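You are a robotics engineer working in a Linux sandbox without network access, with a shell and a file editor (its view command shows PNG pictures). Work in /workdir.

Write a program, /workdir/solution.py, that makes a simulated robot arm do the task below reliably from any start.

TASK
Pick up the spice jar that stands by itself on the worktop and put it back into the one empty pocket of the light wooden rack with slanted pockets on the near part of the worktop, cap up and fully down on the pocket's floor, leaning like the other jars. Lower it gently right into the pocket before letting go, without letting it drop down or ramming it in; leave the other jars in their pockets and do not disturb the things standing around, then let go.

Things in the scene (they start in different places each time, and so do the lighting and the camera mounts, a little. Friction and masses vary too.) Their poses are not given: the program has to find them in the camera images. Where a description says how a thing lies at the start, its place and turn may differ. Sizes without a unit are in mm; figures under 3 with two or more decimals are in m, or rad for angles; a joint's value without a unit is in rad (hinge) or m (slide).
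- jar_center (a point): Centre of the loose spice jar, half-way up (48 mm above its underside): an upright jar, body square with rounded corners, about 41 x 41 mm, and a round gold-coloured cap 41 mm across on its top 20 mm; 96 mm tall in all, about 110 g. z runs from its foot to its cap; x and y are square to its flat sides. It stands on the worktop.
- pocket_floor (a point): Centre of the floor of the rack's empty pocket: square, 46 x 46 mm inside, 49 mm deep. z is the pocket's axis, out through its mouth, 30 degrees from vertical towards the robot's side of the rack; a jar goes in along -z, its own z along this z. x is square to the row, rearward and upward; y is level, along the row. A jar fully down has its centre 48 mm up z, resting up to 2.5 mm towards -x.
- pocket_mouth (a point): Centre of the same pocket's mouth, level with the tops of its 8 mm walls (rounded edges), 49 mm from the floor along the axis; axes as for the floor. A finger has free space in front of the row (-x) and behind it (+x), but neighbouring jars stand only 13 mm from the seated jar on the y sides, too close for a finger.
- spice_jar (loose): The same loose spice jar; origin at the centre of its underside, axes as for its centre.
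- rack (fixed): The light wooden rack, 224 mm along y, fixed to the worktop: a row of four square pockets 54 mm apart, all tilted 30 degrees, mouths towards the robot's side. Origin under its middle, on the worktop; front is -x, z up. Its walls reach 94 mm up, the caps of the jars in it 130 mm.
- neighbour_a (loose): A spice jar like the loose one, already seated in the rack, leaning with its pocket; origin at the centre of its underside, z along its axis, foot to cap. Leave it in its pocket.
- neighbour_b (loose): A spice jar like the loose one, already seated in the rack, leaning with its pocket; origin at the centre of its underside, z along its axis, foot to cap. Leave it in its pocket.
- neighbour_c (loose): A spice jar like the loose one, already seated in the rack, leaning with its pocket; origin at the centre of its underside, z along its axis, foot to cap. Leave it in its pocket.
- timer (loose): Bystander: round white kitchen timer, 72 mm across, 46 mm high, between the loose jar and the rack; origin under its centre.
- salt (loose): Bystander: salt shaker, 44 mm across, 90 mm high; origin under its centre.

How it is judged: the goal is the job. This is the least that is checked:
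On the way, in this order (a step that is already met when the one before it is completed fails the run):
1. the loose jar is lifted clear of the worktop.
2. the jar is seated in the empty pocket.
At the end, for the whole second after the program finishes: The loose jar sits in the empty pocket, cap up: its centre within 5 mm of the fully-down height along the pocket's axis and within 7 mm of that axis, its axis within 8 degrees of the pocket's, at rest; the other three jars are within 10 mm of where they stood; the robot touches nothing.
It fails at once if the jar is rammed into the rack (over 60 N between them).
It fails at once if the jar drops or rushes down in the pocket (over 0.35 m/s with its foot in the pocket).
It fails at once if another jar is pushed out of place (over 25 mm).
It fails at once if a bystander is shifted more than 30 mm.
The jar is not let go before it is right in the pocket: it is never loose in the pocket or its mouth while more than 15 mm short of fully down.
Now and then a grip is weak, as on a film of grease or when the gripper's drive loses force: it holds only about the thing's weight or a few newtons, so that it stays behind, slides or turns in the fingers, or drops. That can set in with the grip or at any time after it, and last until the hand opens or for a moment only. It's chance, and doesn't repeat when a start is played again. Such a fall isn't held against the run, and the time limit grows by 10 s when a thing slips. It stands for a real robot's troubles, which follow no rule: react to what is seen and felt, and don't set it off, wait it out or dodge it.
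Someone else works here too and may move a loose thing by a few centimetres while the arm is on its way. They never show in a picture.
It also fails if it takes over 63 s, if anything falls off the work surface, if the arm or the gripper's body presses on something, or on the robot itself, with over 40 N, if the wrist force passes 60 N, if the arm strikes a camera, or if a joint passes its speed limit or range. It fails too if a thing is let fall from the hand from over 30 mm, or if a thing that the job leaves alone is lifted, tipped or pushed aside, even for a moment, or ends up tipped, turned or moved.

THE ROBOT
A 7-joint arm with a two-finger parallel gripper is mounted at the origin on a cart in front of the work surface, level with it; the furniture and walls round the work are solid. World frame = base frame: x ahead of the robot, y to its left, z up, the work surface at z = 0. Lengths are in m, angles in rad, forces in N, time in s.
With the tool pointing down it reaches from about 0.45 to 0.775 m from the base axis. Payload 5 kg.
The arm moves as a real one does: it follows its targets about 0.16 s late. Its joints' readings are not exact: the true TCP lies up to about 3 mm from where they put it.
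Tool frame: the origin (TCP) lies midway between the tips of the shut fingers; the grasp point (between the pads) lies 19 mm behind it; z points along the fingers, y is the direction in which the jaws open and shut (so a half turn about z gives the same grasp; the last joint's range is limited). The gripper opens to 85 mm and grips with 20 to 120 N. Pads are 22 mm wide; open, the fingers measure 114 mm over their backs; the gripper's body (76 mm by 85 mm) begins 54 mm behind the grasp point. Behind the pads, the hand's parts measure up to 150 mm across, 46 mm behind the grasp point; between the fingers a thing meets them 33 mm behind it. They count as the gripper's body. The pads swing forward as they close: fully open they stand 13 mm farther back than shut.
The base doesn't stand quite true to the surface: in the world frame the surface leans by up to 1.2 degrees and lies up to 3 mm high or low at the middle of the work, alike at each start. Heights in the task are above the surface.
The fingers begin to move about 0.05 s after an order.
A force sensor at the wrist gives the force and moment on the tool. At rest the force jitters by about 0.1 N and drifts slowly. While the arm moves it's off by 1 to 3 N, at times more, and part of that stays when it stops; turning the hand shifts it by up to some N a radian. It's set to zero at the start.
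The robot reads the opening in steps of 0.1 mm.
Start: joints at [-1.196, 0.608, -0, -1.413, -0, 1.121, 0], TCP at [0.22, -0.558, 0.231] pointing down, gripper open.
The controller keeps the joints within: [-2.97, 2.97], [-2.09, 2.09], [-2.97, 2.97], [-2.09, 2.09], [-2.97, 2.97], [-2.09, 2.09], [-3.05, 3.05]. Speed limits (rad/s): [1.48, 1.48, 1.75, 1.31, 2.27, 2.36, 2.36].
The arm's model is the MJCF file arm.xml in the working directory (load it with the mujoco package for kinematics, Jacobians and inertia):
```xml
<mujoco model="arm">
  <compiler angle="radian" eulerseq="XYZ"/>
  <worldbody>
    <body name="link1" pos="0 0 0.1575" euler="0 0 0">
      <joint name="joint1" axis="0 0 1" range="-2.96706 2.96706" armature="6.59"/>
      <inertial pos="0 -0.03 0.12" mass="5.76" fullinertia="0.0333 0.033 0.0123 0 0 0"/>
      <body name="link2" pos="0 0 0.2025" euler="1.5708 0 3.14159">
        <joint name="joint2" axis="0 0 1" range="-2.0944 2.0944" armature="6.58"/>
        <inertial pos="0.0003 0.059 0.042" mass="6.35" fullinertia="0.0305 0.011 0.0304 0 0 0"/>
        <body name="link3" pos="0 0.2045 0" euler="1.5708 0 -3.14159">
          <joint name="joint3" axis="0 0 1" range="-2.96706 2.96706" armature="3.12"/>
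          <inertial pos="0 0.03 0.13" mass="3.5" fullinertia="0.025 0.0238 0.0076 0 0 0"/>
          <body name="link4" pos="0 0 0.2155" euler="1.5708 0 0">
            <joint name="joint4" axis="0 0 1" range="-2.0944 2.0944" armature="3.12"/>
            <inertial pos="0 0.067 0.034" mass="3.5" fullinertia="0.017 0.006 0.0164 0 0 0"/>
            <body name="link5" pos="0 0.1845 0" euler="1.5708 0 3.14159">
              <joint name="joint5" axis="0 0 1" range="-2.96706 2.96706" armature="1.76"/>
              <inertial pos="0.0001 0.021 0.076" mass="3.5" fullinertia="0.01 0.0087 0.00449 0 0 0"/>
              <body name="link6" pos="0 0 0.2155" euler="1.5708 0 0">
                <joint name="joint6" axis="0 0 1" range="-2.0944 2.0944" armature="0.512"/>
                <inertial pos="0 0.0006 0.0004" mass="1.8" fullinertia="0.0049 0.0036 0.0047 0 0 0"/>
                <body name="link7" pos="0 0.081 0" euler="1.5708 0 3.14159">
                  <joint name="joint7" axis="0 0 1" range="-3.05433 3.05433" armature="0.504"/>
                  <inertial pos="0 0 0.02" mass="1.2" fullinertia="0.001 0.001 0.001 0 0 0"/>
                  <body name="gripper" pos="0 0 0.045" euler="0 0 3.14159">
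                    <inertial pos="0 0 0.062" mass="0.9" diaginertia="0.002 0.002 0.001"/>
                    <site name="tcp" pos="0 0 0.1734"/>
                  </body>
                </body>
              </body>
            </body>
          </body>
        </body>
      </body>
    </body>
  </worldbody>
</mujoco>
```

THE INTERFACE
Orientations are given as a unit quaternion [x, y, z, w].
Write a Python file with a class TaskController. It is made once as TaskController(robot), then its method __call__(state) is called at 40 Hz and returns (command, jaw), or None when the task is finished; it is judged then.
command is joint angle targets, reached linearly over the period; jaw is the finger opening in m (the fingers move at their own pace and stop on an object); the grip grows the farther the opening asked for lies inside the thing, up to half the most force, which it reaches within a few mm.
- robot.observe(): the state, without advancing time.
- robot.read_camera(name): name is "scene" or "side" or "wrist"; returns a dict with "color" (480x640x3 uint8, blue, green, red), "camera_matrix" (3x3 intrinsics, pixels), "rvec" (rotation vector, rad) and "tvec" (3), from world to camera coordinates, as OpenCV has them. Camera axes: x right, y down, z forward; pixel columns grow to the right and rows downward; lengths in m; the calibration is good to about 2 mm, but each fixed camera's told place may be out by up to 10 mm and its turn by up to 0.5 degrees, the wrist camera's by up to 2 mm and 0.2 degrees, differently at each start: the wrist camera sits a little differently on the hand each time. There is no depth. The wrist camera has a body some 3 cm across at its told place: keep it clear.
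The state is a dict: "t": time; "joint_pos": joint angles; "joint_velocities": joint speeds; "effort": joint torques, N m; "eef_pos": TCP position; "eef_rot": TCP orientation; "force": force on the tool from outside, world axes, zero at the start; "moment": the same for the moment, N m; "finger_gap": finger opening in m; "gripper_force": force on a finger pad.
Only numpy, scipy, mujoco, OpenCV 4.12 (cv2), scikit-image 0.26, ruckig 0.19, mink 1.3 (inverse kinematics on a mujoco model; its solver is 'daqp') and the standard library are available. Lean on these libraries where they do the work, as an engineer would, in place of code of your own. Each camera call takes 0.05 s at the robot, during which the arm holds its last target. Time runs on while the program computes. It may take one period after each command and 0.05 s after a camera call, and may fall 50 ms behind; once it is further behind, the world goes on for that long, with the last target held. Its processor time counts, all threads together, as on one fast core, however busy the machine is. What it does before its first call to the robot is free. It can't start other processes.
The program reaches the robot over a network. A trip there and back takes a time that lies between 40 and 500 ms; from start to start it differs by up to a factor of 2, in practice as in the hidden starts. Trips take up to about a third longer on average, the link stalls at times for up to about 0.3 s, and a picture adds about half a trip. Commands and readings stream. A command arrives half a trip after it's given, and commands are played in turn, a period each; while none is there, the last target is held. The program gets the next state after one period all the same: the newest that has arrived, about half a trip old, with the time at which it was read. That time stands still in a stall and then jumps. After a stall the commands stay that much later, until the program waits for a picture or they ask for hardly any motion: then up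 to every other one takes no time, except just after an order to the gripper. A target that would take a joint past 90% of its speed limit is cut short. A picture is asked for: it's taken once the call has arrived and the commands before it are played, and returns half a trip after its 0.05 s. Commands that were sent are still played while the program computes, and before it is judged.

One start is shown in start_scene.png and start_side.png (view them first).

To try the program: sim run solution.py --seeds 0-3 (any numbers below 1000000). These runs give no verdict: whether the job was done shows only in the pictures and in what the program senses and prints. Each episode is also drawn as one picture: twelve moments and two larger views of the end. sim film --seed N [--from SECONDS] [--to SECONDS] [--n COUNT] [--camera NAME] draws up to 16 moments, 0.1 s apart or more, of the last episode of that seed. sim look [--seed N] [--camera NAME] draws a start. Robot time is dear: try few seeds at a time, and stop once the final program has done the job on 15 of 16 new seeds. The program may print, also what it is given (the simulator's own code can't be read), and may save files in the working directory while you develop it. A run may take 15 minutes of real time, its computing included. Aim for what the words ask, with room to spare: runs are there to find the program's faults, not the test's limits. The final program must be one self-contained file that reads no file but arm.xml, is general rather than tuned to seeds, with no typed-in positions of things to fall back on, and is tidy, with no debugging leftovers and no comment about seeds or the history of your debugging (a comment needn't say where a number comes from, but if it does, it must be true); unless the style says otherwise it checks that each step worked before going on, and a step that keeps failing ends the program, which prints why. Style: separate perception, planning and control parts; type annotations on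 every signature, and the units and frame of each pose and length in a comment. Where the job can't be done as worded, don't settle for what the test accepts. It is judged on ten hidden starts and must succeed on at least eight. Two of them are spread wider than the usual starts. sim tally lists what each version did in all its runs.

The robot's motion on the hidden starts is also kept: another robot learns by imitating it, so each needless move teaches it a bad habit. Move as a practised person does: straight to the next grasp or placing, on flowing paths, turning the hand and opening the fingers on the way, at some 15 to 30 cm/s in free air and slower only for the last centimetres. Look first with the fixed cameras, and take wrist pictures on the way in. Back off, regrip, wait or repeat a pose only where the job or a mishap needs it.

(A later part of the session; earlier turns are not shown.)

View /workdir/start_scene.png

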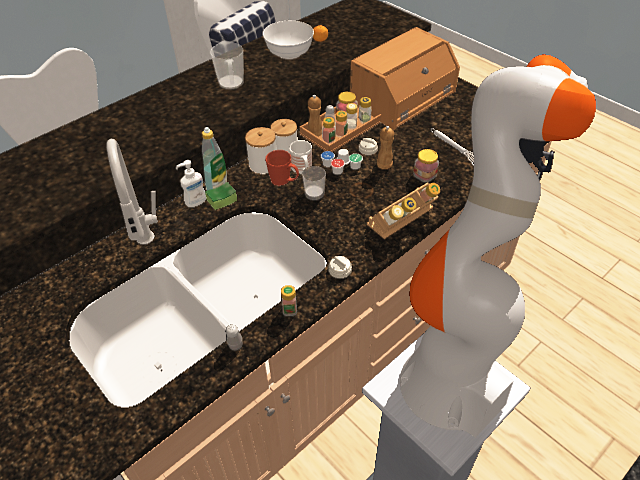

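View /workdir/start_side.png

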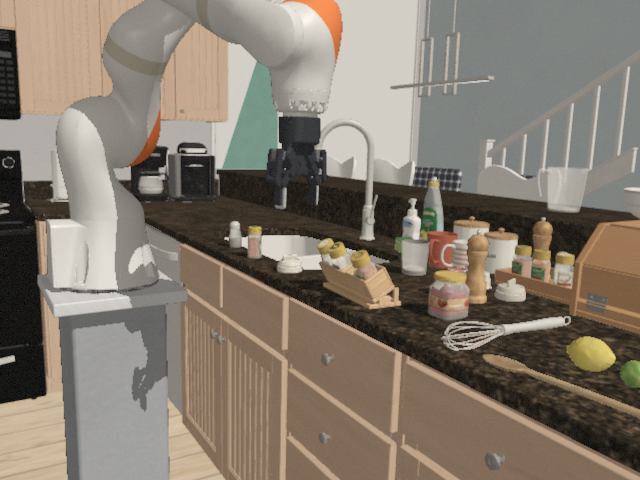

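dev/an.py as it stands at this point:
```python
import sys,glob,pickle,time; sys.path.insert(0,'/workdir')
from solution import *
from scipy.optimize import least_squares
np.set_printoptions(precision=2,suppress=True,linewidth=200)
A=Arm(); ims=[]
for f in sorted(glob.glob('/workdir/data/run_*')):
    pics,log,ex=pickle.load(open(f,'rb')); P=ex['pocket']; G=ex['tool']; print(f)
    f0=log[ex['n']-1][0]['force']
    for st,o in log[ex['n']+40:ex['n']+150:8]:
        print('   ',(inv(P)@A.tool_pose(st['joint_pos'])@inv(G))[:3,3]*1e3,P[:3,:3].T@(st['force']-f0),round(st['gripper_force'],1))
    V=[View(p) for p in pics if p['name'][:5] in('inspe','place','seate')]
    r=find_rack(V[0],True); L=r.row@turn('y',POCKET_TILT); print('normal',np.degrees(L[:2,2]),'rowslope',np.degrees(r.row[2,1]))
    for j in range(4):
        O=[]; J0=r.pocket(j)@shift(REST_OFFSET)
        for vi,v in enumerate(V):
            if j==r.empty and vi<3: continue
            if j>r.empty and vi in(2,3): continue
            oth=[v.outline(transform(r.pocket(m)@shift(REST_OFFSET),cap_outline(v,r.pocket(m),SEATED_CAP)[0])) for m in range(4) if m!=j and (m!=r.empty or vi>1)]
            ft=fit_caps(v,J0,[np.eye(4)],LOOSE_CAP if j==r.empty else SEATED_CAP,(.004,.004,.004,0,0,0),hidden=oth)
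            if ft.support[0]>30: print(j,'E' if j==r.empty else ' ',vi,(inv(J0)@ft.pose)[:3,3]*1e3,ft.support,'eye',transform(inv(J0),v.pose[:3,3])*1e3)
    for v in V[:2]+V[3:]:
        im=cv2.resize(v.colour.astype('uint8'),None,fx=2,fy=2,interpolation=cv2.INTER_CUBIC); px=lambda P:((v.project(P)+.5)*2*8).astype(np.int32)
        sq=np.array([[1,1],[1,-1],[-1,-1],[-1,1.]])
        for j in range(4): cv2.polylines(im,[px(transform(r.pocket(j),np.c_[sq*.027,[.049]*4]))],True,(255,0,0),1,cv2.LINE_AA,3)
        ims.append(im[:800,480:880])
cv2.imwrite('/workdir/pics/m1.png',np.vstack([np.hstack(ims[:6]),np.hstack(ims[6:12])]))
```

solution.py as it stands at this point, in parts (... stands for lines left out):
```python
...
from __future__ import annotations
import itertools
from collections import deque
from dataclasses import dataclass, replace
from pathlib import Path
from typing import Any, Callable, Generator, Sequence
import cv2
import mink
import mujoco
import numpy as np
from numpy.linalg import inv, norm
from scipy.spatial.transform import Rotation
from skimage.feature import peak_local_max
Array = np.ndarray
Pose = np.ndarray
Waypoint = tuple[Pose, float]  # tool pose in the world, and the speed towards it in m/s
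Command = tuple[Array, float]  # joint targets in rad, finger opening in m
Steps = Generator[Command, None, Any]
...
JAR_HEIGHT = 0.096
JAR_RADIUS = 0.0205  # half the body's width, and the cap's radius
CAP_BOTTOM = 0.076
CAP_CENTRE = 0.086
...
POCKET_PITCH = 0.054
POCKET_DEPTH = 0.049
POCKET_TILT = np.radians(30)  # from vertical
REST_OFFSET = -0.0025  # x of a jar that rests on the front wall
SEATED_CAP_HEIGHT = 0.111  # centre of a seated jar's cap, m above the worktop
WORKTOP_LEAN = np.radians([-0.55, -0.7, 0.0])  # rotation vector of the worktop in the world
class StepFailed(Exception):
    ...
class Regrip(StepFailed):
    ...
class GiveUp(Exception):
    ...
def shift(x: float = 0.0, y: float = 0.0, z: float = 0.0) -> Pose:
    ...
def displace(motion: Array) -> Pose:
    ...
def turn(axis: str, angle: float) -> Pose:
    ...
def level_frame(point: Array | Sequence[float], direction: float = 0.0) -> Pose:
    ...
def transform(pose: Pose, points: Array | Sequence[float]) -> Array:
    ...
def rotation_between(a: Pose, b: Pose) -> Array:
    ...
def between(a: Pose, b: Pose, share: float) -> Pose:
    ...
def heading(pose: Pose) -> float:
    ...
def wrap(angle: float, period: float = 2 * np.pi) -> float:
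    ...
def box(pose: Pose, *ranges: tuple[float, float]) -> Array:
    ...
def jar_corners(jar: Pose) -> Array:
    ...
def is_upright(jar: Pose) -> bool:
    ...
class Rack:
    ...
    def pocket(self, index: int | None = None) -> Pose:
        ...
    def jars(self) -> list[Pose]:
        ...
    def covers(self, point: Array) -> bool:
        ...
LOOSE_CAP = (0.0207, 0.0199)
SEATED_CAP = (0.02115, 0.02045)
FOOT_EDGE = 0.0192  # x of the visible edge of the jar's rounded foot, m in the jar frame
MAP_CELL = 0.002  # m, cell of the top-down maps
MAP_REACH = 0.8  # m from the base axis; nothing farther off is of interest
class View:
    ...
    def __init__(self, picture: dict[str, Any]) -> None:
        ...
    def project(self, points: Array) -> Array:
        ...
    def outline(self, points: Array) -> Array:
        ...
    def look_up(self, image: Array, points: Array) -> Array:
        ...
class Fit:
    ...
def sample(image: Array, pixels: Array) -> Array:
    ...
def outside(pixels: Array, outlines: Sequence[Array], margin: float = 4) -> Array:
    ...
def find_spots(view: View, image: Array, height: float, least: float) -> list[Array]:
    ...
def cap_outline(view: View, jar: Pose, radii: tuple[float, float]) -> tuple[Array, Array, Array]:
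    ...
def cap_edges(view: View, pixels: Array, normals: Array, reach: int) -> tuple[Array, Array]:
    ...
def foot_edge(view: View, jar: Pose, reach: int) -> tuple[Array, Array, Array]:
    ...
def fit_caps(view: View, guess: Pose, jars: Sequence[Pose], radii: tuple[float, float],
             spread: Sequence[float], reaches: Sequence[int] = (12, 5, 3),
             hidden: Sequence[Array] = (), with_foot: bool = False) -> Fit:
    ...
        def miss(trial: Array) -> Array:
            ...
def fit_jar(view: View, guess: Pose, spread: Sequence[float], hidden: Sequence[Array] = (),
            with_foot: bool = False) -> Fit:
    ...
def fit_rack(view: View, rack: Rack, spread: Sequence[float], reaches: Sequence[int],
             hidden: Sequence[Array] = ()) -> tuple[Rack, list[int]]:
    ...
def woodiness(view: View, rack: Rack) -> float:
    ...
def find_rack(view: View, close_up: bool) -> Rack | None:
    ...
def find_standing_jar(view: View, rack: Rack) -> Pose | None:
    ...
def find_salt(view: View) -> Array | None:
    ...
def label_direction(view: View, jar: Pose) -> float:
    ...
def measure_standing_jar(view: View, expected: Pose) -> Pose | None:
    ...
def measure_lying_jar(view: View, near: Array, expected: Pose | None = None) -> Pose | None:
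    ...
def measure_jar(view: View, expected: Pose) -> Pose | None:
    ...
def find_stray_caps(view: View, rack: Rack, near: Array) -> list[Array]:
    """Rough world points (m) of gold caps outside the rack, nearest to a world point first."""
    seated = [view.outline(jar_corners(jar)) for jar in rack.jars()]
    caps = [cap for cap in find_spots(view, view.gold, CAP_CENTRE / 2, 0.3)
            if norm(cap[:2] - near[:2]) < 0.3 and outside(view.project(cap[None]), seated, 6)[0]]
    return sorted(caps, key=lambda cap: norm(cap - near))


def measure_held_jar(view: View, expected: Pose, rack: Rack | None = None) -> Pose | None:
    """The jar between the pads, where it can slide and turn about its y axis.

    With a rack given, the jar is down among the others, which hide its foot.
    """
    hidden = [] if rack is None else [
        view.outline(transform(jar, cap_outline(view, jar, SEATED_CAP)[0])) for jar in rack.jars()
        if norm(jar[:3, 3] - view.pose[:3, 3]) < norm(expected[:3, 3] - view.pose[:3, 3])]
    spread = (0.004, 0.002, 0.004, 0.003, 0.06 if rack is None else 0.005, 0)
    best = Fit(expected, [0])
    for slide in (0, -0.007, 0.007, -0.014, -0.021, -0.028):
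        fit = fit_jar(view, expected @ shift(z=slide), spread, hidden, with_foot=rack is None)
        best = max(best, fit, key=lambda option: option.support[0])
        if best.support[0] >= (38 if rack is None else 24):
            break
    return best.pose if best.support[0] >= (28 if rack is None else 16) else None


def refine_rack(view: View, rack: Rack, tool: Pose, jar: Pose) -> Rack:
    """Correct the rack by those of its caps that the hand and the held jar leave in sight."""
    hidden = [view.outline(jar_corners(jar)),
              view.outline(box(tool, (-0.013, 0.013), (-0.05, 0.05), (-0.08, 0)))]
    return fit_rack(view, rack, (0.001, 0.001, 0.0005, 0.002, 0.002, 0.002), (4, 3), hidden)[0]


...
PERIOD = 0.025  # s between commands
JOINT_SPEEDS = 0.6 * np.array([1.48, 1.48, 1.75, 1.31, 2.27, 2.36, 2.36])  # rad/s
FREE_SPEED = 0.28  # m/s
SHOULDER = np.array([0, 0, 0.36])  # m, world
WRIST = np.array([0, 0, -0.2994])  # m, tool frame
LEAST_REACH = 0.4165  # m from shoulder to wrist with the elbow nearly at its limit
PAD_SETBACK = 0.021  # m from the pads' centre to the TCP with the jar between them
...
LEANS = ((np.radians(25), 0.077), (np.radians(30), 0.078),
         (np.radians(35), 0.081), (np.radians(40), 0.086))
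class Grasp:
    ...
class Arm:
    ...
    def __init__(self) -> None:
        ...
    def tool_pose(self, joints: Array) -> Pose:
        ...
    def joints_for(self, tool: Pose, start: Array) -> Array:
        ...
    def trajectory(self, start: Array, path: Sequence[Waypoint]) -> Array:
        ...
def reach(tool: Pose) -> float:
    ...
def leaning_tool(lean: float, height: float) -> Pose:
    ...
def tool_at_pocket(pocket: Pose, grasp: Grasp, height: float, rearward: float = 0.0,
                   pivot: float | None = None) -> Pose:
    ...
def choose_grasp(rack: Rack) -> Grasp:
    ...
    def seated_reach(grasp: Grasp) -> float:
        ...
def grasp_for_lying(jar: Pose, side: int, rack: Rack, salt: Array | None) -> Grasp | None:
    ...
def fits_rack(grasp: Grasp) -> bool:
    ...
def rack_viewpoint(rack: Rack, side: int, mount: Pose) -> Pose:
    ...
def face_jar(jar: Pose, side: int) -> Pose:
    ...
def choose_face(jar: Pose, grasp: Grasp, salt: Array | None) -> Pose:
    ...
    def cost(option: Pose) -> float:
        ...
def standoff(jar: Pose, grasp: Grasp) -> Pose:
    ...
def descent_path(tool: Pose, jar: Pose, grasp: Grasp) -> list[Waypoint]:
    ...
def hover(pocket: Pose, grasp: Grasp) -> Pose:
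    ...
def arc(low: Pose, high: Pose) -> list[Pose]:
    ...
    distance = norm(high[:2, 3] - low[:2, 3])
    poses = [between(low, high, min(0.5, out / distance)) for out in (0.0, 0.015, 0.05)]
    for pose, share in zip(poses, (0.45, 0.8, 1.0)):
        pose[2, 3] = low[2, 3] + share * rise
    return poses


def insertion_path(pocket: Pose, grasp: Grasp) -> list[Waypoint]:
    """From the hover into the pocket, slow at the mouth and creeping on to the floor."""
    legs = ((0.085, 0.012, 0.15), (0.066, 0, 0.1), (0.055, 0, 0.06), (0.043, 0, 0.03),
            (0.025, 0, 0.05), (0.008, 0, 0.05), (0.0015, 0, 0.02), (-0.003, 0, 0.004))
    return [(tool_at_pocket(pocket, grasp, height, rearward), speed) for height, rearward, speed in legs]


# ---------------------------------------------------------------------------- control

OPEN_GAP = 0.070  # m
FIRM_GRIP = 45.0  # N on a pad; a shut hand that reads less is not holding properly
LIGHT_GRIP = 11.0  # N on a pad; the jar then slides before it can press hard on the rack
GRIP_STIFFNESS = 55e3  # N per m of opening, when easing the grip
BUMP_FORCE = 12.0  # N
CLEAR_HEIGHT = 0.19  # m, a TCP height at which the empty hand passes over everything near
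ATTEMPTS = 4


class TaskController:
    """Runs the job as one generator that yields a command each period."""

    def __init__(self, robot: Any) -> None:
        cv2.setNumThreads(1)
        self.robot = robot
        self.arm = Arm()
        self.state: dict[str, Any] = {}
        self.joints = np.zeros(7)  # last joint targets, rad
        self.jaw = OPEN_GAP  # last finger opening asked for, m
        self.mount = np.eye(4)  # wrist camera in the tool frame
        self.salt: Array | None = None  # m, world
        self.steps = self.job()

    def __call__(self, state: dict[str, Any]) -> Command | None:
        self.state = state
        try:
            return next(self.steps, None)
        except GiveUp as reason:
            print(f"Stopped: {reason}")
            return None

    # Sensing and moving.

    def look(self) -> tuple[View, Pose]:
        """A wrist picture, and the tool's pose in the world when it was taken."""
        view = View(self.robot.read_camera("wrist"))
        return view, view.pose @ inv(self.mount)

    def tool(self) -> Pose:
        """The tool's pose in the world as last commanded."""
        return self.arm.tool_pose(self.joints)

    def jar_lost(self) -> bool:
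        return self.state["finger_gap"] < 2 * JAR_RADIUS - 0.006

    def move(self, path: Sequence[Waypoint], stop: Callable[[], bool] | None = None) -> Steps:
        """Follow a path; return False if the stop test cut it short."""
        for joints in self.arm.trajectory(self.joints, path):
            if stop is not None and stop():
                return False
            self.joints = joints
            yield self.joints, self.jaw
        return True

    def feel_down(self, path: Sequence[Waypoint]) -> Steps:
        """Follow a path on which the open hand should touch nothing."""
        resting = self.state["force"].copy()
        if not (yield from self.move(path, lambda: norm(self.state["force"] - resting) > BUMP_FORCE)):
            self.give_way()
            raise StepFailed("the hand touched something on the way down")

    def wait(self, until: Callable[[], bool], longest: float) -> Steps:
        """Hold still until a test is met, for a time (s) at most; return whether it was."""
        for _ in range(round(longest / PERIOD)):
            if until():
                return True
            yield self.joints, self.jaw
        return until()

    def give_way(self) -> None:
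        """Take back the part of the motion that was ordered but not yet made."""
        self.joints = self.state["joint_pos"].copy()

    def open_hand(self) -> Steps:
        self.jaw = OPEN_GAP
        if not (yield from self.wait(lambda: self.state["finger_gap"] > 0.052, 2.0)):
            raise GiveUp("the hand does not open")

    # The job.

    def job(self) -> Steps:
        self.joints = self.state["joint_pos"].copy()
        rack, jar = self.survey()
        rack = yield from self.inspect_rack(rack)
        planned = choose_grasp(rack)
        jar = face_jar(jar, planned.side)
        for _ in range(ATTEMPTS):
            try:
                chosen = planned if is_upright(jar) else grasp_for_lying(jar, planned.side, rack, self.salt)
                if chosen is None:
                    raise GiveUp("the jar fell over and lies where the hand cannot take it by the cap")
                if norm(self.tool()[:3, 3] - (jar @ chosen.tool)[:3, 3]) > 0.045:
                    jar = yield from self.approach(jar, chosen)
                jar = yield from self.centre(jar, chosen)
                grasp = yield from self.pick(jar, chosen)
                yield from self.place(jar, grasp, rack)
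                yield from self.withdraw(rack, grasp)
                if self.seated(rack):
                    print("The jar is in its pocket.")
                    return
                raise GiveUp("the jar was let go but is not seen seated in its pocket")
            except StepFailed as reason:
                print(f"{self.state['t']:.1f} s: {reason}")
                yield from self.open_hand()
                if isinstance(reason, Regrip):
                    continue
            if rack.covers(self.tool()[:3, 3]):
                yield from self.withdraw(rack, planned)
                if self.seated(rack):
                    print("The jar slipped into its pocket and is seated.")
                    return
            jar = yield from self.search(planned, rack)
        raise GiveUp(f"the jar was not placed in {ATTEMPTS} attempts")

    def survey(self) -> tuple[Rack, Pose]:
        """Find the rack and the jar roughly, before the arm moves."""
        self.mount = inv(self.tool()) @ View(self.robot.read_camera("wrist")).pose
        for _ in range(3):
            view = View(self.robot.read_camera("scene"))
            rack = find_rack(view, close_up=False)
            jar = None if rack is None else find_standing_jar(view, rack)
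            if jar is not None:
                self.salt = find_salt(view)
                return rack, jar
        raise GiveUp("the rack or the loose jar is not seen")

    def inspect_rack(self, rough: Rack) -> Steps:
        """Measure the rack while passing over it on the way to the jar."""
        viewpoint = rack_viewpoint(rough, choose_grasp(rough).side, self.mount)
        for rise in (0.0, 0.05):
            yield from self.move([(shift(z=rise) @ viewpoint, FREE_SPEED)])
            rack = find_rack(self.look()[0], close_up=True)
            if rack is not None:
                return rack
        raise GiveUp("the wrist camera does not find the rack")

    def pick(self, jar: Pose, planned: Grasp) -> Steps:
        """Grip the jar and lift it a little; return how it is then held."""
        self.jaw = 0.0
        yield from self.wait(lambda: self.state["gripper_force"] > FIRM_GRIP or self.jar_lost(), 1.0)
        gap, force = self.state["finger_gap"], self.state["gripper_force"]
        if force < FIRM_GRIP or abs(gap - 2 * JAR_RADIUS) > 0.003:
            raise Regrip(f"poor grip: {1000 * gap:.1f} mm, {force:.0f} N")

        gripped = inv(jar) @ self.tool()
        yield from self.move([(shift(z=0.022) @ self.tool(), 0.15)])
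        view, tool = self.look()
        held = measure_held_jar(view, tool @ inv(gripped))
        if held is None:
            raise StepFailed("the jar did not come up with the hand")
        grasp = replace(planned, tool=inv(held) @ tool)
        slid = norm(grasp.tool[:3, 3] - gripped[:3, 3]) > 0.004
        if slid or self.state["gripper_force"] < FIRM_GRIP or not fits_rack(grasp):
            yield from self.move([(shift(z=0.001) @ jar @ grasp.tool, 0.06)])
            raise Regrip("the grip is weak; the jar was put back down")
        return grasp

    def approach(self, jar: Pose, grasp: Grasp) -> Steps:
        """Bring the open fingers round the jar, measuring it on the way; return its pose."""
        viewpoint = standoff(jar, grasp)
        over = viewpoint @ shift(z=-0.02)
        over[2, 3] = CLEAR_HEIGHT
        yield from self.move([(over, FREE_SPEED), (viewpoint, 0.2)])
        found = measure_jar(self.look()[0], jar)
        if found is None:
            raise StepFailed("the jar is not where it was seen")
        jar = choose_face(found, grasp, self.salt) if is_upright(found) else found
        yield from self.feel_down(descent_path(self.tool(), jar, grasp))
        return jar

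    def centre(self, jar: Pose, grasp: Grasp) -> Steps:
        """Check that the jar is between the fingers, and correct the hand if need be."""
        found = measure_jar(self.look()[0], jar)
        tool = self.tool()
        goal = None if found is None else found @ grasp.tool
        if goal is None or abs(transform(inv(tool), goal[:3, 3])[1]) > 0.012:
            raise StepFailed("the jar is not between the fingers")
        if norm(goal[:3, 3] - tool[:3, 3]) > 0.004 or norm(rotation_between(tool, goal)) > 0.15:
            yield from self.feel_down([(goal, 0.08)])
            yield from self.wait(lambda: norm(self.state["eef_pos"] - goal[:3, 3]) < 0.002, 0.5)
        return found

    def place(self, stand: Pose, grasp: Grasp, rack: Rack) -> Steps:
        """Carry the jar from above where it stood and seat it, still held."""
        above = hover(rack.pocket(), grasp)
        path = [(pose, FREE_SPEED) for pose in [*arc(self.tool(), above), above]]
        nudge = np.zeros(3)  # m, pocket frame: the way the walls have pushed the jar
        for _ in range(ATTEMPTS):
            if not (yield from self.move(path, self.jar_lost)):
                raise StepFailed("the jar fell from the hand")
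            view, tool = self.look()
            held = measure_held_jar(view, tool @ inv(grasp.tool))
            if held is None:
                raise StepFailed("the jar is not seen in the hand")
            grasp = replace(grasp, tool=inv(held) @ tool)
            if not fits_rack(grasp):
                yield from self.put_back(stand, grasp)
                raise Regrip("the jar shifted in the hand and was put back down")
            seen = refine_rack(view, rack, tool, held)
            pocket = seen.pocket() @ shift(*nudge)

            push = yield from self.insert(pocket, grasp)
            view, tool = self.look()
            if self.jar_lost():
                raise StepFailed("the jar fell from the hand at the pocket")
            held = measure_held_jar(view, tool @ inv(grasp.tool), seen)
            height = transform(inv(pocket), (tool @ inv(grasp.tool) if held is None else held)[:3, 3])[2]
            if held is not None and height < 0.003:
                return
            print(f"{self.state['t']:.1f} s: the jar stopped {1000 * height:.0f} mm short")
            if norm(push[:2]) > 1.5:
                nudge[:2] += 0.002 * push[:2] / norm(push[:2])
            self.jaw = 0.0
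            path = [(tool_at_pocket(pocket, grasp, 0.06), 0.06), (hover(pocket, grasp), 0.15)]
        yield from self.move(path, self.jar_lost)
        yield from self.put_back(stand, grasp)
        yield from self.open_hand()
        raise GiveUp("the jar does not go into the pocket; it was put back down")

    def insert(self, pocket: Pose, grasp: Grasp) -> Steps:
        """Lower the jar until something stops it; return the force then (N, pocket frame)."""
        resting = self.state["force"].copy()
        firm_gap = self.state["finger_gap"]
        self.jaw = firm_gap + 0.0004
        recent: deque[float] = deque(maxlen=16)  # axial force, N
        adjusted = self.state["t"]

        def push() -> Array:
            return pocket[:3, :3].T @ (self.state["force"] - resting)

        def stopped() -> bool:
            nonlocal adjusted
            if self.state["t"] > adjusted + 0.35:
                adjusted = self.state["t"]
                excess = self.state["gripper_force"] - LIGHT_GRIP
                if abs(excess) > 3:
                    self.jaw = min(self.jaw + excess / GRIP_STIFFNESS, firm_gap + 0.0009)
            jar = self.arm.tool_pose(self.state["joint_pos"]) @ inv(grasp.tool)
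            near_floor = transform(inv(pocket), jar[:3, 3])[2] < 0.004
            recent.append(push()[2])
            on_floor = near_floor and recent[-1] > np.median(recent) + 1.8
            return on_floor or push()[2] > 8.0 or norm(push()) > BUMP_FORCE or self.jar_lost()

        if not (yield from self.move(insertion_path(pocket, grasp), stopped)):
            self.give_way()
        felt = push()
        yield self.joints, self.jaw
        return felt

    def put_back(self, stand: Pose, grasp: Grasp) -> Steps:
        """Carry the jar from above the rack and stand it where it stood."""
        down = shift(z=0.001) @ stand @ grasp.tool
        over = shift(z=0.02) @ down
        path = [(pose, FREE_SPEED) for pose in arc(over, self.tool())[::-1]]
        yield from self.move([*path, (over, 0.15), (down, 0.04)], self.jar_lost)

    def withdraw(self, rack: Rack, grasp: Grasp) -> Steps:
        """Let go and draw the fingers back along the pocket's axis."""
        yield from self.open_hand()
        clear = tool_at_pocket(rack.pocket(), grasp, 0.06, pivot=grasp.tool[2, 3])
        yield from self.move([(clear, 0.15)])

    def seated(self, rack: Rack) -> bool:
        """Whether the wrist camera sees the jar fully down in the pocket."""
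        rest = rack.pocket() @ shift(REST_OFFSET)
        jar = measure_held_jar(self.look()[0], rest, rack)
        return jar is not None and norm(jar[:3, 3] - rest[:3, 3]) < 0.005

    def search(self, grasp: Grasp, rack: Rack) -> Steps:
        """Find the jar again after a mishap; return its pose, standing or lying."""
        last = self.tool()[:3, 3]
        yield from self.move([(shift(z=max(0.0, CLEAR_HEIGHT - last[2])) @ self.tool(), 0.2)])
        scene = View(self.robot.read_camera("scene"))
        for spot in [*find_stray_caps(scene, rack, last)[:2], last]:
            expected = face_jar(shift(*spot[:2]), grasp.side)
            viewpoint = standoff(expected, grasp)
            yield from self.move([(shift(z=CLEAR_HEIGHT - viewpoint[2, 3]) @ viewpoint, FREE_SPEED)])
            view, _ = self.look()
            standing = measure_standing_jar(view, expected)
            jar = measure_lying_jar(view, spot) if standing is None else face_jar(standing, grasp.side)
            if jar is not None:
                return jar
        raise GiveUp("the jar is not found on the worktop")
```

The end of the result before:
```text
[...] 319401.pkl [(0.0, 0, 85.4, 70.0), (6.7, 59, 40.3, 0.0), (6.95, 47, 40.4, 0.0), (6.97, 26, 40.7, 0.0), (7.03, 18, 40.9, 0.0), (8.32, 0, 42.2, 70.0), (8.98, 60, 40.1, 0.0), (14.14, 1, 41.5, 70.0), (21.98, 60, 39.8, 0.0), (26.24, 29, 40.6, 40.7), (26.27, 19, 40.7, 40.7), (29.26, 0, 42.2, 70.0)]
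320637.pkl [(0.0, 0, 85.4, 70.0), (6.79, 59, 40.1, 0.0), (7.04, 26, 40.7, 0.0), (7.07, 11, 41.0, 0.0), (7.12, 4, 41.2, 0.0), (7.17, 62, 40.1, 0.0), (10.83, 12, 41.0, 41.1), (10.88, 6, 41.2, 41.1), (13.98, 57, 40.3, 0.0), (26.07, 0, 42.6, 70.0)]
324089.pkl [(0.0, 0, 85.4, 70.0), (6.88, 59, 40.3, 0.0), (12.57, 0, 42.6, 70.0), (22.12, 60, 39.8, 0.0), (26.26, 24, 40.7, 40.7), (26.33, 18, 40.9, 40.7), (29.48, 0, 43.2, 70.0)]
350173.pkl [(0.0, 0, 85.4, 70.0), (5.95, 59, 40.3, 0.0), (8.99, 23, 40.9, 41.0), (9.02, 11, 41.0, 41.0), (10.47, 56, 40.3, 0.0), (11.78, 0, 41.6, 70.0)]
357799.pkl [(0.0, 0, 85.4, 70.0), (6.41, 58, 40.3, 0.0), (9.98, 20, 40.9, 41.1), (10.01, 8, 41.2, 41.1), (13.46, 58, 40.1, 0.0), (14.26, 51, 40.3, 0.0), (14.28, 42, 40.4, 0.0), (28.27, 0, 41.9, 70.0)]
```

```bash
cd /workdir; python - <<'E'
s=open('solution.py').read()
def rep(a,b):
    global s
    assert a in s,a
    s=s.replace(a,b)
i=s.index("def measure_held_jar("); j=s.index("def refine_rack(")
s=s[:i]+'''def measure_held_jar(view: View, tool: Pose, expected: Pose, rack: Rack | None = None) -> Pose | None:
    """The jar between the fingers, where it can slide along its axis and turn about its y.

    With a rack given, the jar is down among the others, which hide its foot.
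    """
    hidden = [view.outline(box(tool, (-0.014, 0.014), (-0.05, 0.05), (-0.12, -0.073)))]  # the palm
    if rack is not None:
        eye = view.pose[:3, 3]
        hidden += [view.outline(transform(jar, cap_outline(view, jar, SEATED_CAP)[0]))
                   for jar in rack.jars() if norm(jar[:3, 3] - eye) < norm(expected[:3, 3] - eye)]
    spread = (0.004, 0.002, 0.004, 0.003, 0.06 if rack is None else 0.005, 0)
    convincing, least = (30, 20) if rack is None else (18, 13)
    best = Fit(expected, [0])
    for slide in (0, -0.007, 0.006, -0.014, -0.021, -0.028):
        fit = fit_jar(view, expected @ shift(z=slide), spread, hidden, with_foot=rack is None)
        best = max(best, fit, key=lambda option: option.support[0])
        if best.support[0] >= convincing:
            break
    return best.pose if best.support[0] >= least else None


'''+s[j:]
rep('''def insertion_path(''','''def set_down_path(rest: Pose, grasp: Grasp) -> list[Waypoint]:
    """The last few cm on to the worktop, with the jar's pose at rest given in the world."""
    return [(shift(z=height) @ rest @ grasp.tool, speed) for height, speed in ((0.003, 0.05), (-0.002, 0.008))]


def insertion_path(''')
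i=s.index("OPEN_GAP = ")
s=s[:i]+'''OPEN_GAP = 0.070  # m
FIRM_GRIP = 45.0  # N on a pad; a shut hand that reads less is not holding properly
EASING = 0.0008  # m of opening that turn a firm grip into one of some 12 N
BUMP_FORCE = 12.0  # N in any direction
JAM_FORCE = 9.0  # N against the jar's way down
TOUCH_FORCE = 1.8  # N, a sudden rise while creeping on to a floor
CLEAR_HEIGHT = 0.19  # m, a TCP height at which the empty hand passes over everything near
ATTEMPTS = 4


class TaskController:
    """Runs the job as one generator that yields a command each period."""

    def __init__(self, robot: Any) -> None:
        cv2.setNumThreads(1)
        self.robot = robot
        self.arm = Arm()
        self.state: dict[str, Any] = {}
        self.joints = np.zeros(7)  # last joint targets, rad
        self.jaw = OPEN_GAP  # last finger opening asked for, m
        self.mount = np.eye(4)  # wrist camera in the tool frame
        self.salt: Array | None = None  # m, world
        self.steps = self.job()

    def __call__(self, state: dict[str, Any]) -> Command | None:
        self.state = state
        try:
            return next(self.steps, None)
        except GiveUp as reason:
            print(f"Stopped: {reason}.")
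            return None

    # Sensing and moving.

    def look(self) -> tuple[View, Pose]:
        """A wrist picture, and the tool's pose in the world when it was taken."""
        view = View(self.robot.read_camera("wrist"))
        return view, view.pose @ inv(self.mount)

    def tool(self) -> Pose:
        """The tool's pose in the world as last commanded."""
        return self.arm.tool_pose(self.joints)

    def jar_lost(self) -> bool:
        return self.state["finger_gap"] < 2 * JAR_RADIUS - 0.006

    def grip_firm(self) -> bool:
        return self.state["gripper_force"] > FIRM_GRIP

    def report(self, message: object) -> None:
        print(f"{self.state['t']:.1f} s: {message}.")

    def move(self, path: Sequence[Waypoint], stop: Callable[[], bool] | None = None) -> Steps:
        """Follow a path; return False if the stop test cut it short."""
        for joints in self.arm.trajectory(self.joints, path):
            if stop is not None and stop():
                return False
            self.joints = joints
            yield self.joints, self.jaw
        return True

    def wait(self, until: Callable[[], bool], longest: float) -> Steps:
        """Hold still until a test is met, for a time (s) at most; return whether it was."""
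        for _ in range(round(longest / PERIOD)):
            if until():
                return True
            yield self.joints, self.jaw
        return until()

    def give_way(self) -> Steps:
        """Take back the part of the motion that was ordered but not yet made."""
        self.joints = self.state["joint_pos"].copy()
        yield self.joints, self.jaw

    def feel_down(self, path: Sequence[Waypoint]) -> Steps:
        """Follow a path on which the open hand should touch nothing."""
        resting = self.state["force"].copy()
        if not (yield from self.move(path, lambda: norm(self.state["force"] - resting) > BUMP_FORCE)):
            yield from self.give_way()
            raise StepFailed("the hand touched something on the way down")

    def carry(self, path: Sequence[Waypoint]) -> Steps:
        """Follow a path with the jar firmly held."""
        self.jaw = 0.0
        if not (yield from self.move(path, self.jar_lost)):
            raise StepFailed("the jar fell from the hand")

    def lower(self, path: Sequence[Waypoint], floor: Pose, grasp: Grasp) -> Steps:
        """Lower the jar along the -z of a floor frame until it touches; return the force (N, that frame).

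        The arm is stiff and reacts late, so the grip is eased for the last centimetres:
        the jar then slides in the fingers before it can press hard on anything.
        """
        resting = self.state["force"].copy()
        recent: deque[float] = deque(maxlen=12)  # force along z, N

        def push() -> Array:
            return floor[:3, :3].T @ (self.state["force"] - resting)

        def height(joints: Array) -> float:
            return (inv(floor) @ self.arm.tool_pose(joints) @ inv(grasp.tool))[2, 3]

        def watch() -> bool:
            if self.jaw == 0 and self.state["gripper_force"] > 58 and height(self.joints) < POCKET_DEPTH + 0.005:
                self.jaw = self.state["finger_gap"] + EASING
            recent.append(push()[2])
            touched = height(self.state["joint_pos"]) < 0.002 and recent[-1] > np.median(recent) + TOUCH_FORCE
            return touched or recent[-1] > JAM_FORCE or norm(push()) > BUMP_FORCE or self.jar_lost()

        # The arm is still on its way when the last target has been sent.
        stopped = not (yield from self.move(path, watch)) or (yield from self.wait(watch, 0.3))
        felt = push()
        if stopped:
            yield from self.give_way()
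        return felt

    def open_hand(self) -> Steps:
        self.jaw = OPEN_GAP
        if not (yield from self.wait(lambda: self.state["finger_gap"] > 0.052, 2.0)):
            raise GiveUp("the hand does not open")

    # The job.

    def job(self) -> Steps:
        self.joints = self.state["joint_pos"].copy()
        rack, jar = self.survey()
        rack = yield from self.inspect_rack(rack)
        usual = choose_grasp(rack)
        jar = face_jar(jar, usual.side)
        for _ in range(ATTEMPTS):
            planned = usual if is_upright(jar) else grasp_for_lying(jar, usual.side, rack, self.salt)
            if planned is None:
                raise GiveUp("the jar fell over and lies where the hand cannot take it by the cap")
            try:
                if norm(self.tool()[:3, 3] - (jar @ planned.tool)[:3, 3]) > 0.045:
                    jar = yield from self.approach(jar, planned)
                jar = yield from self.centre(jar, planned)
                grasp = yield from self.pick(jar, planned)
                yield from self.place(jar, grasp, rack)
            except StepFailed as reason:
                self.report(reason)
                if isinstance(reason, Regrip):
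                    yield from self.open_hand()
                    continue
            yield from self.open_hand()
            if rack.covers(self.tool()[:3, 3]):
                yield from self.withdraw(rack, planned)
                if self.seated(rack):
                    self.report("the jar is seated in its pocket")
                    return
                self.report("the jar is not seen seated in its pocket")
            jar = yield from self.search(usual, rack)
        raise GiveUp(f"the jar was not placed in {ATTEMPTS} attempts")

    def survey(self) -> tuple[Rack, Pose]:
        """Find the rack and the jar roughly, before the arm moves."""
        self.mount = inv(self.tool()) @ View(self.robot.read_camera("wrist")).pose
        for _ in range(3):
            view = View(self.robot.read_camera("scene"))
            rack = find_rack(view, close_up=False)
            jar = None if rack is None else find_standing_jar(view, rack)
            if jar is not None:
                self.salt = find_salt(view)
                return rack, jar
        raise GiveUp("the rack or the loose jar is not seen")

    def inspect_rack(self, rough: Rack) -> Steps:
        """Measure the rack while passing over it on the way to the jar."""
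        viewpoint = rack_viewpoint(rough, choose_grasp(rough).side, self.mount)
        for rise in (0.0, 0.06):
            yield from self.move([(shift(z=rise) @ viewpoint, FREE_SPEED)])
            rack = find_rack(self.look()[0], close_up=True)
            if rack is not None:
                return rack
        raise GiveUp("the wrist camera does not find the rack")

    def approach(self, jar: Pose, grasp: Grasp) -> Steps:
        """Bring the open fingers round the jar, measuring it on the way; return its pose."""
        viewpoint = standoff(jar, grasp)
        over = viewpoint @ shift(z=-0.02)
        over[2, 3] = CLEAR_HEIGHT
        yield from self.move([(over, FREE_SPEED), (viewpoint, 0.2)])
        found = measure_jar(self.look()[0], jar)
        if found is None:
            raise StepFailed("the jar is not where it was seen")
        jar = choose_face(found, grasp, self.salt) if is_upright(found) else found
        yield from self.feel_down(descent_path(self.tool(), jar, grasp))
        return jar

    def centre(self, jar: Pose, grasp: Grasp) -> Steps:
        """Check that the jar is between the fingers, correct the hand if need be; return its pose."""
        found = measure_jar(self.look()[0], jar)
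        tool = self.tool()
        goal = None if found is None else found @ grasp.tool
        if goal is None or abs(transform(inv(tool), goal[:3, 3])[1]) > 0.012:
            raise StepFailed("the jar is not between the fingers")
        if norm(goal[:3, 3] - tool[:3, 3]) > 0.004 or norm(rotation_between(tool, goal)) > 0.15:
            yield from self.feel_down([(goal, 0.08)])
        return found

    def pick(self, jar: Pose, planned: Grasp) -> Steps:
        """Grip the jar and lift it a little; return how it is then held."""
        self.jaw = 0.0
        yield from self.wait(lambda: self.grip_firm() or self.jar_lost(), 1.2)
        gap, force = self.state["finger_gap"], self.state["gripper_force"]
        if not self.grip_firm() or abs(gap - 2 * JAR_RADIUS) > 0.003:
            raise Regrip(f"the grip is poor ({1000 * gap:.1f} mm, {force:.0f} N)")

        gripped = replace(planned, tool=inv(jar) @ self.tool())
        yield from self.carry([(shift(z=0.022) @ self.tool(), 0.15)])
        grasp = self.measure_grasp(*self.look(), gripped)
        steady = grasp is not None and norm(grasp.tool[:3, 3] - gripped.tool[:3, 3]) < 0.004
        if not (steady and self.grip_firm() and fits_rack(grasp)):
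            yield from self.set_down(jar, grasp or gripped)
            raise Regrip("the grip is weak, so the jar was put back down")
        return grasp

    def measure_grasp(self, view: View, tool: Pose, grasp: Grasp, rack: Rack | None = None) -> Grasp | None:
        """How the jar is held now, or None if the picture does not tell."""
        if self.jar_lost():
            raise StepFailed("the jar fell from the hand")
        jar = measure_held_jar(view, tool, tool @ inv(grasp.tool), rack)
        return None if jar is None else replace(grasp, tool=inv(jar) @ tool)

    def place(self, rest: Pose, grasp: Grasp, rack: Rack) -> Steps:
        """Carry the jar from above where it rested and seat it, still held."""
        above = hover(rack.pocket(), grasp)
        yield from self.carry([(pose, FREE_SPEED) for pose in [*arc(self.tool(), above), above]])
        nudge = np.zeros(3)  # m, pocket frame: the way the walls have pushed the jar
        for _ in range(ATTEMPTS):
            view, tool = self.look()
            measured = self.measure_grasp(view, tool, grasp)
            grasp = measured or grasp
            if measured is None or not fits_rack(grasp):
                yield from self.take_back(rest, grasp)
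                raise Regrip("the jar shifted in the hand, so it was put back down")
            seen = refine_rack(view, rack, tool, tool @ inv(grasp.tool))
            pocket = seen.pocket() @ shift(*nudge)

            push = yield from self.lower(insertion_path(pocket, grasp), pocket, grasp)
            view, tool = self.look()
            grasp = self.measure_grasp(view, tool, grasp, seen) or grasp
            short = (inv(pocket) @ tool @ inv(grasp.tool))[2, 3]  # m
            if short < 0.0035:
                return
            self.report(f"the jar stopped {1000 * short:.0f} mm short of the pocket's floor")
            if norm(push[:2]) > 3:
                nudge[:2] += 0.002 * push[:2] / norm(push[:2])
            yield from self.carry([(tool_at_pocket(pocket, grasp, 0.06), 0.06), (hover(pocket, grasp), 0.15)])
        yield from self.take_back(rest, grasp)
        yield from self.open_hand()
        raise GiveUp("the jar does not go into the pocket, so it was put back down")

    def take_back(self, rest: Pose, grasp: Grasp) -> Steps:
        """Carry the jar from above the rack back to where it rested, and set it down."""
        over = shift(z=0.025) @ rest @ grasp.tool
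        yield from self.carry([(pose, FREE_SPEED) for pose in [*arc(over, self.tool())[::-1], over]])
        yield from self.set_down(rest, grasp)

    def set_down(self, rest: Pose, grasp: Grasp) -> Steps:
        yield from self.lower(set_down_path(rest, grasp), level_frame(rest[:3, 3]), grasp)

    def withdraw(self, rack: Rack, grasp: Grasp) -> Steps:
        """Draw the open fingers back along the pocket's axis until they are clear of the cap."""
        clear = tool_at_pocket(rack.pocket(), grasp, 0.06, pivot=grasp.tool[2, 3])
        if clear[2, 3] > self.tool()[2, 3]:
            yield from self.move([(clear, 0.15)])

    def seated(self, rack: Rack) -> bool:
        """Whether the wrist camera sees the jar fully down in the pocket."""
        rest = rack.pocket() @ shift(REST_OFFSET)
        jar = measure_held_jar(*self.look(), rest, rack)
        if jar is None:
            return False
        offset = transform(inv(rest), jar[:3, 3])
        return norm(offset[:2]) < 0.007 and abs(offset[2]) < 0.005

'''+s[s.index("    def search("):]
open('solution.py','w').write(s)
w=open('dev/wrap.in').read()
w=w.replace("def measure_held_jar(v,e,r=None):\n    j=_mh(v,e,r)","def measure_held_jar(v,t,e,r=None):\n    j=_mh(v,t,e,r)").replace("def insert(s,p,g):","def lower(s,path,p,g):").replace("super().insert(p,g)","super().lower(path,p,g)")
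open('dev/wrap.in','w').write(w)
w=open('dev/fault.in').read()
w=w[:w.index("    def insert")]+'''    def lower(s,path,p,g):
        if s.off is not None: p=p@shift(*s.off); s.off=None; path=insertion_path(p,g)
        return (yield from super().lower(path,p,g))
'''
open('dev/fault.in','w').write(w)
E
cd dev; cat > off2.py <<'E'
import sys,glob,pickle,time; sys.path.insert(0,'/workdir')
from solution import *
import solution as S
np.set_printoptions(precision=1,suppress=True,linewidth=200)
A=Arm(); fj=S.fit_jar; sup=[]
def f(*a,**k): o=fj(*a,**k); sup.append(o.support[0]); return o
S.fit_jar=f
for fn in sorted(glob.glob('/workdir/data/run_*')):
    pics,log,ex=pickle.load(open(fn,'rb')); mount=inv(A.tool_pose(log[0][0]['joint_pos']))@View(pics[0]).pose; print(fn); G=ex['tool']
    for p in pics:
        v=View(p); tool=v.pose@inv(mount); n=p['name'][:5]; sup.clear()
        if n=='inspe': r=find_rack(v,True)
        if n in('inspe','seate'): e=r.pocket()@shift(REST_OFFSET); j=measure_held_jar(v,tool,e,r)
        elif n in('pick:','place'):
            e=tool@inv(G); j=measure_held_jar(v,tool,e,r if n=='place' and tool[2,3]<.16 else None)
        else: continue
        print('  ',n,round(tool[2,3],2),sup,None if j is None else ((inv(e)@j)[:3,3]*1e3,np.degrees(rotation_between(e,j))[1].round(1)))
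E
python off2.py
```

```text
/workdir/data/run_311871.pkl
   inspe 0.21 [0, 0, 0, 0, 0, 0] None
   pick: 0.07 [36] (array([ 0.5,  0.1, -0.1]), np.float64(-0.5))
   place 0.22 [37] (array([ 0.6,  0.1, -0.1]), np.float64(-0.4))
   place 0.09 [36] (array([-0.1, -0. ,  0. ]), np.float64(0.0))
   seate 0.14 [51] (array([ 0.6, -1.3, -0.2]), np.float64(0.0))
/workdir/data/run_314516.pkl
   inspe 0.21 [1, 1, 1, 1, 2, 1] None
   pick: 0.07 [33] (array([ 0.5,  0.1, -0. ]), np.float64(-0.3))
   place 0.22 [34] (array([ 0.5,  0. , -0.1]), np.float64(-0.4))
   place 0.09 [32] (array([ 0. ,  0.1, -0.1]), np.float64(0.1))
   seate 0.14 [46] (array([ 1.6, -1. , -0.2]), np.float64(0.1))
/workdir/data/run_315428.pkl
   inspe 0.21 [2, 1, 7, 1, 1, 0] None
   pick: 0.07 [36] (array([-0.4,  0. , -4.2]), np.float64(0.1))
   place 0.21 [36] (array([-0.5,  0.1, -4.2]), np.float64(0.2))
   place 0.13 [30] (array([-0.1, -0.1, -0.9]), np.float64(-0.0))
   place 0.21 [27, 19, 27, 6, 12, 6] (array([-0.2,  0.1, -0.2]), np.float64(-0.0))
   place 0.08 [9, 11, 12, 10, 10, 9] None
   seate 0.14 [34] (array([-0.2,  1.6,  0.8]), np.float64(0.1))
/workdir/data/run_315882.pkl
   inspe 0.21 [0, 0, 0, 0, 0, 0] None
   pick: 0.07 [35] (array([-0.1,  0.1, -0.3]), np.float64(-0.1))
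   place 0.22 [35] (array([ 0.1,  0.1, -0.2]), np.float64(-0.2))
   place 0.09 [17, 13, 16, 9, 8, 2] (array([0.2, 0.2, 0.1]), np.float64(0.0))
   seate 0.14 [44] (array([-1.9, -0.2,  0.1]), np.float64(0.0))
/workdir/data/run_318009.pkl
   inspe 0.21 [0, 0, 0, 7, 7, 7] None
   pick: 0.07 [34] (array([ 0.6, -0. ,  2.5]), np.float64(-0.8))
   pick: 0.07 [34] (array([ 0.4, -0. ,  2.5]), np.float64(-0.5))
   place 0.21 [43] (array([ 0.,  0., -0.]), np.float64(-0.0))
   place 0.09 [20] (array([ 0.3, -0.1,  0.4]), np.float64(0.0))
   seate 0.14 [36] (array([ 0.5,  1.1, -0.7]), np.float64(0.1))
/workdir/data/run_319401.pkl
   inspe 0.21 [0, 0, 0, 0, 0, 0] None
   pick: 0.07 [11, 13, 34] (array([-18.2,   0.1,   9.8]), np.float64(14.6))
   pick: 0.07 [11, 14, 37] (array([-19. ,   0.1,   9. ]), np.float64(14.3))
   pick: 0.03 [51] (array([-0.1, -0. , -0. ]), np.float64(-0.1))
   place 0.22 [52] (array([-0.2,  0. , -0. ]), np.float64(0.1))
   place 0.1 [42] (array([-0.1,  0. ,  0.2]), np.float64(0.1))
   seate 0.14 [39] (array([1.2, 0.3, 0.5]), np.float64(0.0))
/workdir/data/run_320637.pkl
   inspe 0.21 [1, 1, 2, 2, 0, 0] None
   pick: 0.07 [42] (array([0.6, 0.1, 0.1]), np.float64(-0.3))
   place 0.22 [42] (array([0.5, 0.1, 0. ]), np.float64(-0.3))
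   place 0.09 [22] (array([0.2, 0.1, 0.1]), np.float64(0.0))
   seate 0.14 [32] (array([ 0.5, -1.4,  0.3]), np.float64(-0.0))
/workdir/data/run_324089.pkl
   inspe 0.21 [1, 5, 1, 10, 12, 11] None
   pick: 0.07 [17, 13, 36] (array([-16.5,   0. ,  11. ]), np.float64(14.3))
   pick: 0.02 [54] (array([ 0. , -0.1, -0. ]), np.float64(-0.2))
   place 0.22 [54] (array([ 0. , -0.2,  0. ]), np.float64(-0.0))
   place 0.1 [29] (array([ 0.5, -0.3,  0.3]), np.float64(0.1))
   seate 0.14 [33] (array([-0. , -0.2,  0.8]), np.float64(0.1))
/workdir/data/run_350173.pkl
   inspe 0.21 [1, 1, 0, 1, 8, 8] None
   pick: 0.07 [32] (array([-0.2,  0.1, -0.4]), np.float64(-0.2))
   place 0.21 [33] (array([ 0. ,  0.1, -0.1]), np.float64(-0.1))
   place 0.12 [29] (array([0.8, 0. , 3.9]), np.float64(0.1))
   place 0.21 [27, 13, 26, 9, 12, 4] (array([-3.1,  0. ,  4.9]), np.float64(2.7))
   seate 0.14 [1, 1, 0, 6, 10, 11] None
/workdir/data/run_357799.pkl
   inspe 0.21 [0, 0, 0, 0, 0, 0] None
   pick: 0.07 [35] (array([ 0.6, -0. ,  0. ]), np.float64(-0.4))
   place 0.22 [35] (array([ 0.6,  0. , -0. ]), np.float64(-0.4))
   place 0.09 [34] (array([ 0.6, -0.1, -0.2]), np.float64(0.2))
   seate 0.14 [49] (array([ 0.6,  1. , -1.2]), np.float64(0.0))
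```

```bash
cd /workdir; python - <<'E'
s=open('solution.py').read()
def rep(a,b):
    global s
    assert a in s,a
    s=s.replace(a,b)
rep('''EASING = 0.0008  # m of opening that turn a firm grip into one of some 12 N
''','''LIGHT_GRIP = 13.0  # N on a pad
GRIP_STIFFNESS = 57e3  # N less on a pad for each m that the fingers open
''')
rep('''            if self.jaw == 0 and self.state["gripper_force"] > 58 and height(self.joints) < POCKET_DEPTH + 0.005:
                self.jaw = self.state["finger_gap"] + EASING
''','''            excess = self.state["gripper_force"] - LIGHT_GRIP
            if self.jaw == 0 and excess > LIGHT_GRIP and height(self.joints) < POCKET_DEPTH + 0.005:
                self.jaw = self.state["finger_gap"] + excess / GRIP_STIFFNESS
''')
rep("else (18, 13)","else (16, 14)")
open('solution.py','w').write(s)
E
cd dev; cat > kin.py <<'E'
import sys,pickle,time,glob; sys.path.insert(0,'/workdir')
from solution import *
np.set_printoptions(precision=2,suppress=True,linewidth=220)
A=Arm(); pics,log,ex=pickle.load(open(glob.glob('/workdir/data/run_*')[0],'rb')); q0=log[0][0]['joint_pos']; mount=inv(A.tool_pose(q0))@View(pics[0]).pose
rng=np.random.default_rng(1); stats={}
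for n in range(200):
    row=level_frame((rng.uniform(.45,.66),rng.uniform(-.40,-.17),.037),np.radians(rng.uniform(-35,5)))@turn('y',-POCKET_TILT); rack=Rack(row,rng.integers(4))
    jar=level_frame((rng.uniform(.39,.48),rng.uniform(-.03,.3),-.005),rng.uniform(0,6.3)); g=choose_grasp(rack); q=q0; P=rack.pocket()
    out={}; Q=[]
    def go(name,path):
        global q
        T=A.trajectory(q,path); q=T[-1]; Q.append(T); M=A.tool_pose(q); out[name]=(len(T)*.025,norm(M[:3,3]-path[-1][0][:3,3])*1e3,np.degrees(norm(rotation_between(M,path[-1][0])))); return T
    go('A',[(rack_viewpoint(rack,g.side,mount),.28)]); j0=face_jar(jar,g.side); v=standoff(j0,g); o=v@shift(z=-.02); o[2,3]=.19
    T=go('B',[(o,.28),(v,.2)]); j=choose_face(jar,g,np.array([.45,.35,0])); go('G',descent_path(A.tool_pose(q),j,g)); go('L',[(shift(z=.022)@A.tool_pose(q),.15)])
    ab=hover(P,g); T=go('C',[(p,.28) for p in [*arc(A.tool_pose(q),ab),ab]])
    clr=1
    for qq in T:
        c=jar_corners(A.tool_pose(qq)@inv(g.tool)); l=transform(inv(row),c); near=(abs(l[:,0])<.04)&(abs(l[:,1])<.12)
        if near.any(): clr=min(clr,l[near,2].min()-.096)
    T=go('I',insertion_path(P,g)); use=0
    for qq in T:
        J=inv(P)@A.tool_pose(qq)@inv(g.tool); h=J[2,3]
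        if h<.049: use=max(use,*[abs(transform(J,(0,0,z))[:2]).max() for z in (0,.049-h)])
    go('W',[(tool_at_pocket(P,g,.06,pivot=g.tool[2,3]),.15)]); Q=np.vstack(Q)
    lean=round(np.degrees(np.arctan2(-g.tool[0,2],-g.tool[2,2]))); key=(g.side,lean); stats[key]=stats.get(key,0)+1
    bad=use>.0012 or max(v[1] for v in out.values())>1.5 or max(v[2] for v in out.values())>1.5 or clr<.015 or abs(Q[:,6]).max()>2.9 or Q[:,5].min()<.15 or not fits_rack(g)
    if bad: print(P[:2,3],round(np.degrees(heading(row))),rack.empty,key,jar[:2,3],'use',round(use*1e3,1),'clr',round(clr*1e3),'q6',Q[:,5].min().round(2),'q7',abs(Q[:,6]).max().round(1),{k:np.round(v,1).tolist() for k,v in out.items() if v[1]>1.5 or v[2]>1.5},round(len(Q)*.025,1),fits_rack(g))
print(stats)
E
python kin.py
```

```text
[ 0.42 -0.28] -28 0 (-1, 40) [0.42 0.07] use 0.8 clr 28 q6 0.7 q7 1.0 {'A': [1.8, 12.1, 2.3]} 11.3 True
[ 0.45 -0.28] -33 1 (1, 40) [0.4  0.06] use 0.8 clr 28 q6 0.72 q7 0.8 {'A': [1.9, 2.2, 0.4]} 11.4 True
[ 0.5  -0.25] 2 0 (-1, 25) [ 0.44 -0.01] use 0.1 clr 10 q6 0.84 q7 0.5 {} 10.7 True
[ 0.65 -0.15] -22 2 (-1, 25) [0.43 0.3 ] use 0.8 clr 27 q6 -0.5 q7 3.0 {} 14.9 True
{(1, 25): 12, (-1, 25): 177, (1, 40): 2, (-1, 40): 2, (-1, 35): 4, (-1, 30): 3}
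```

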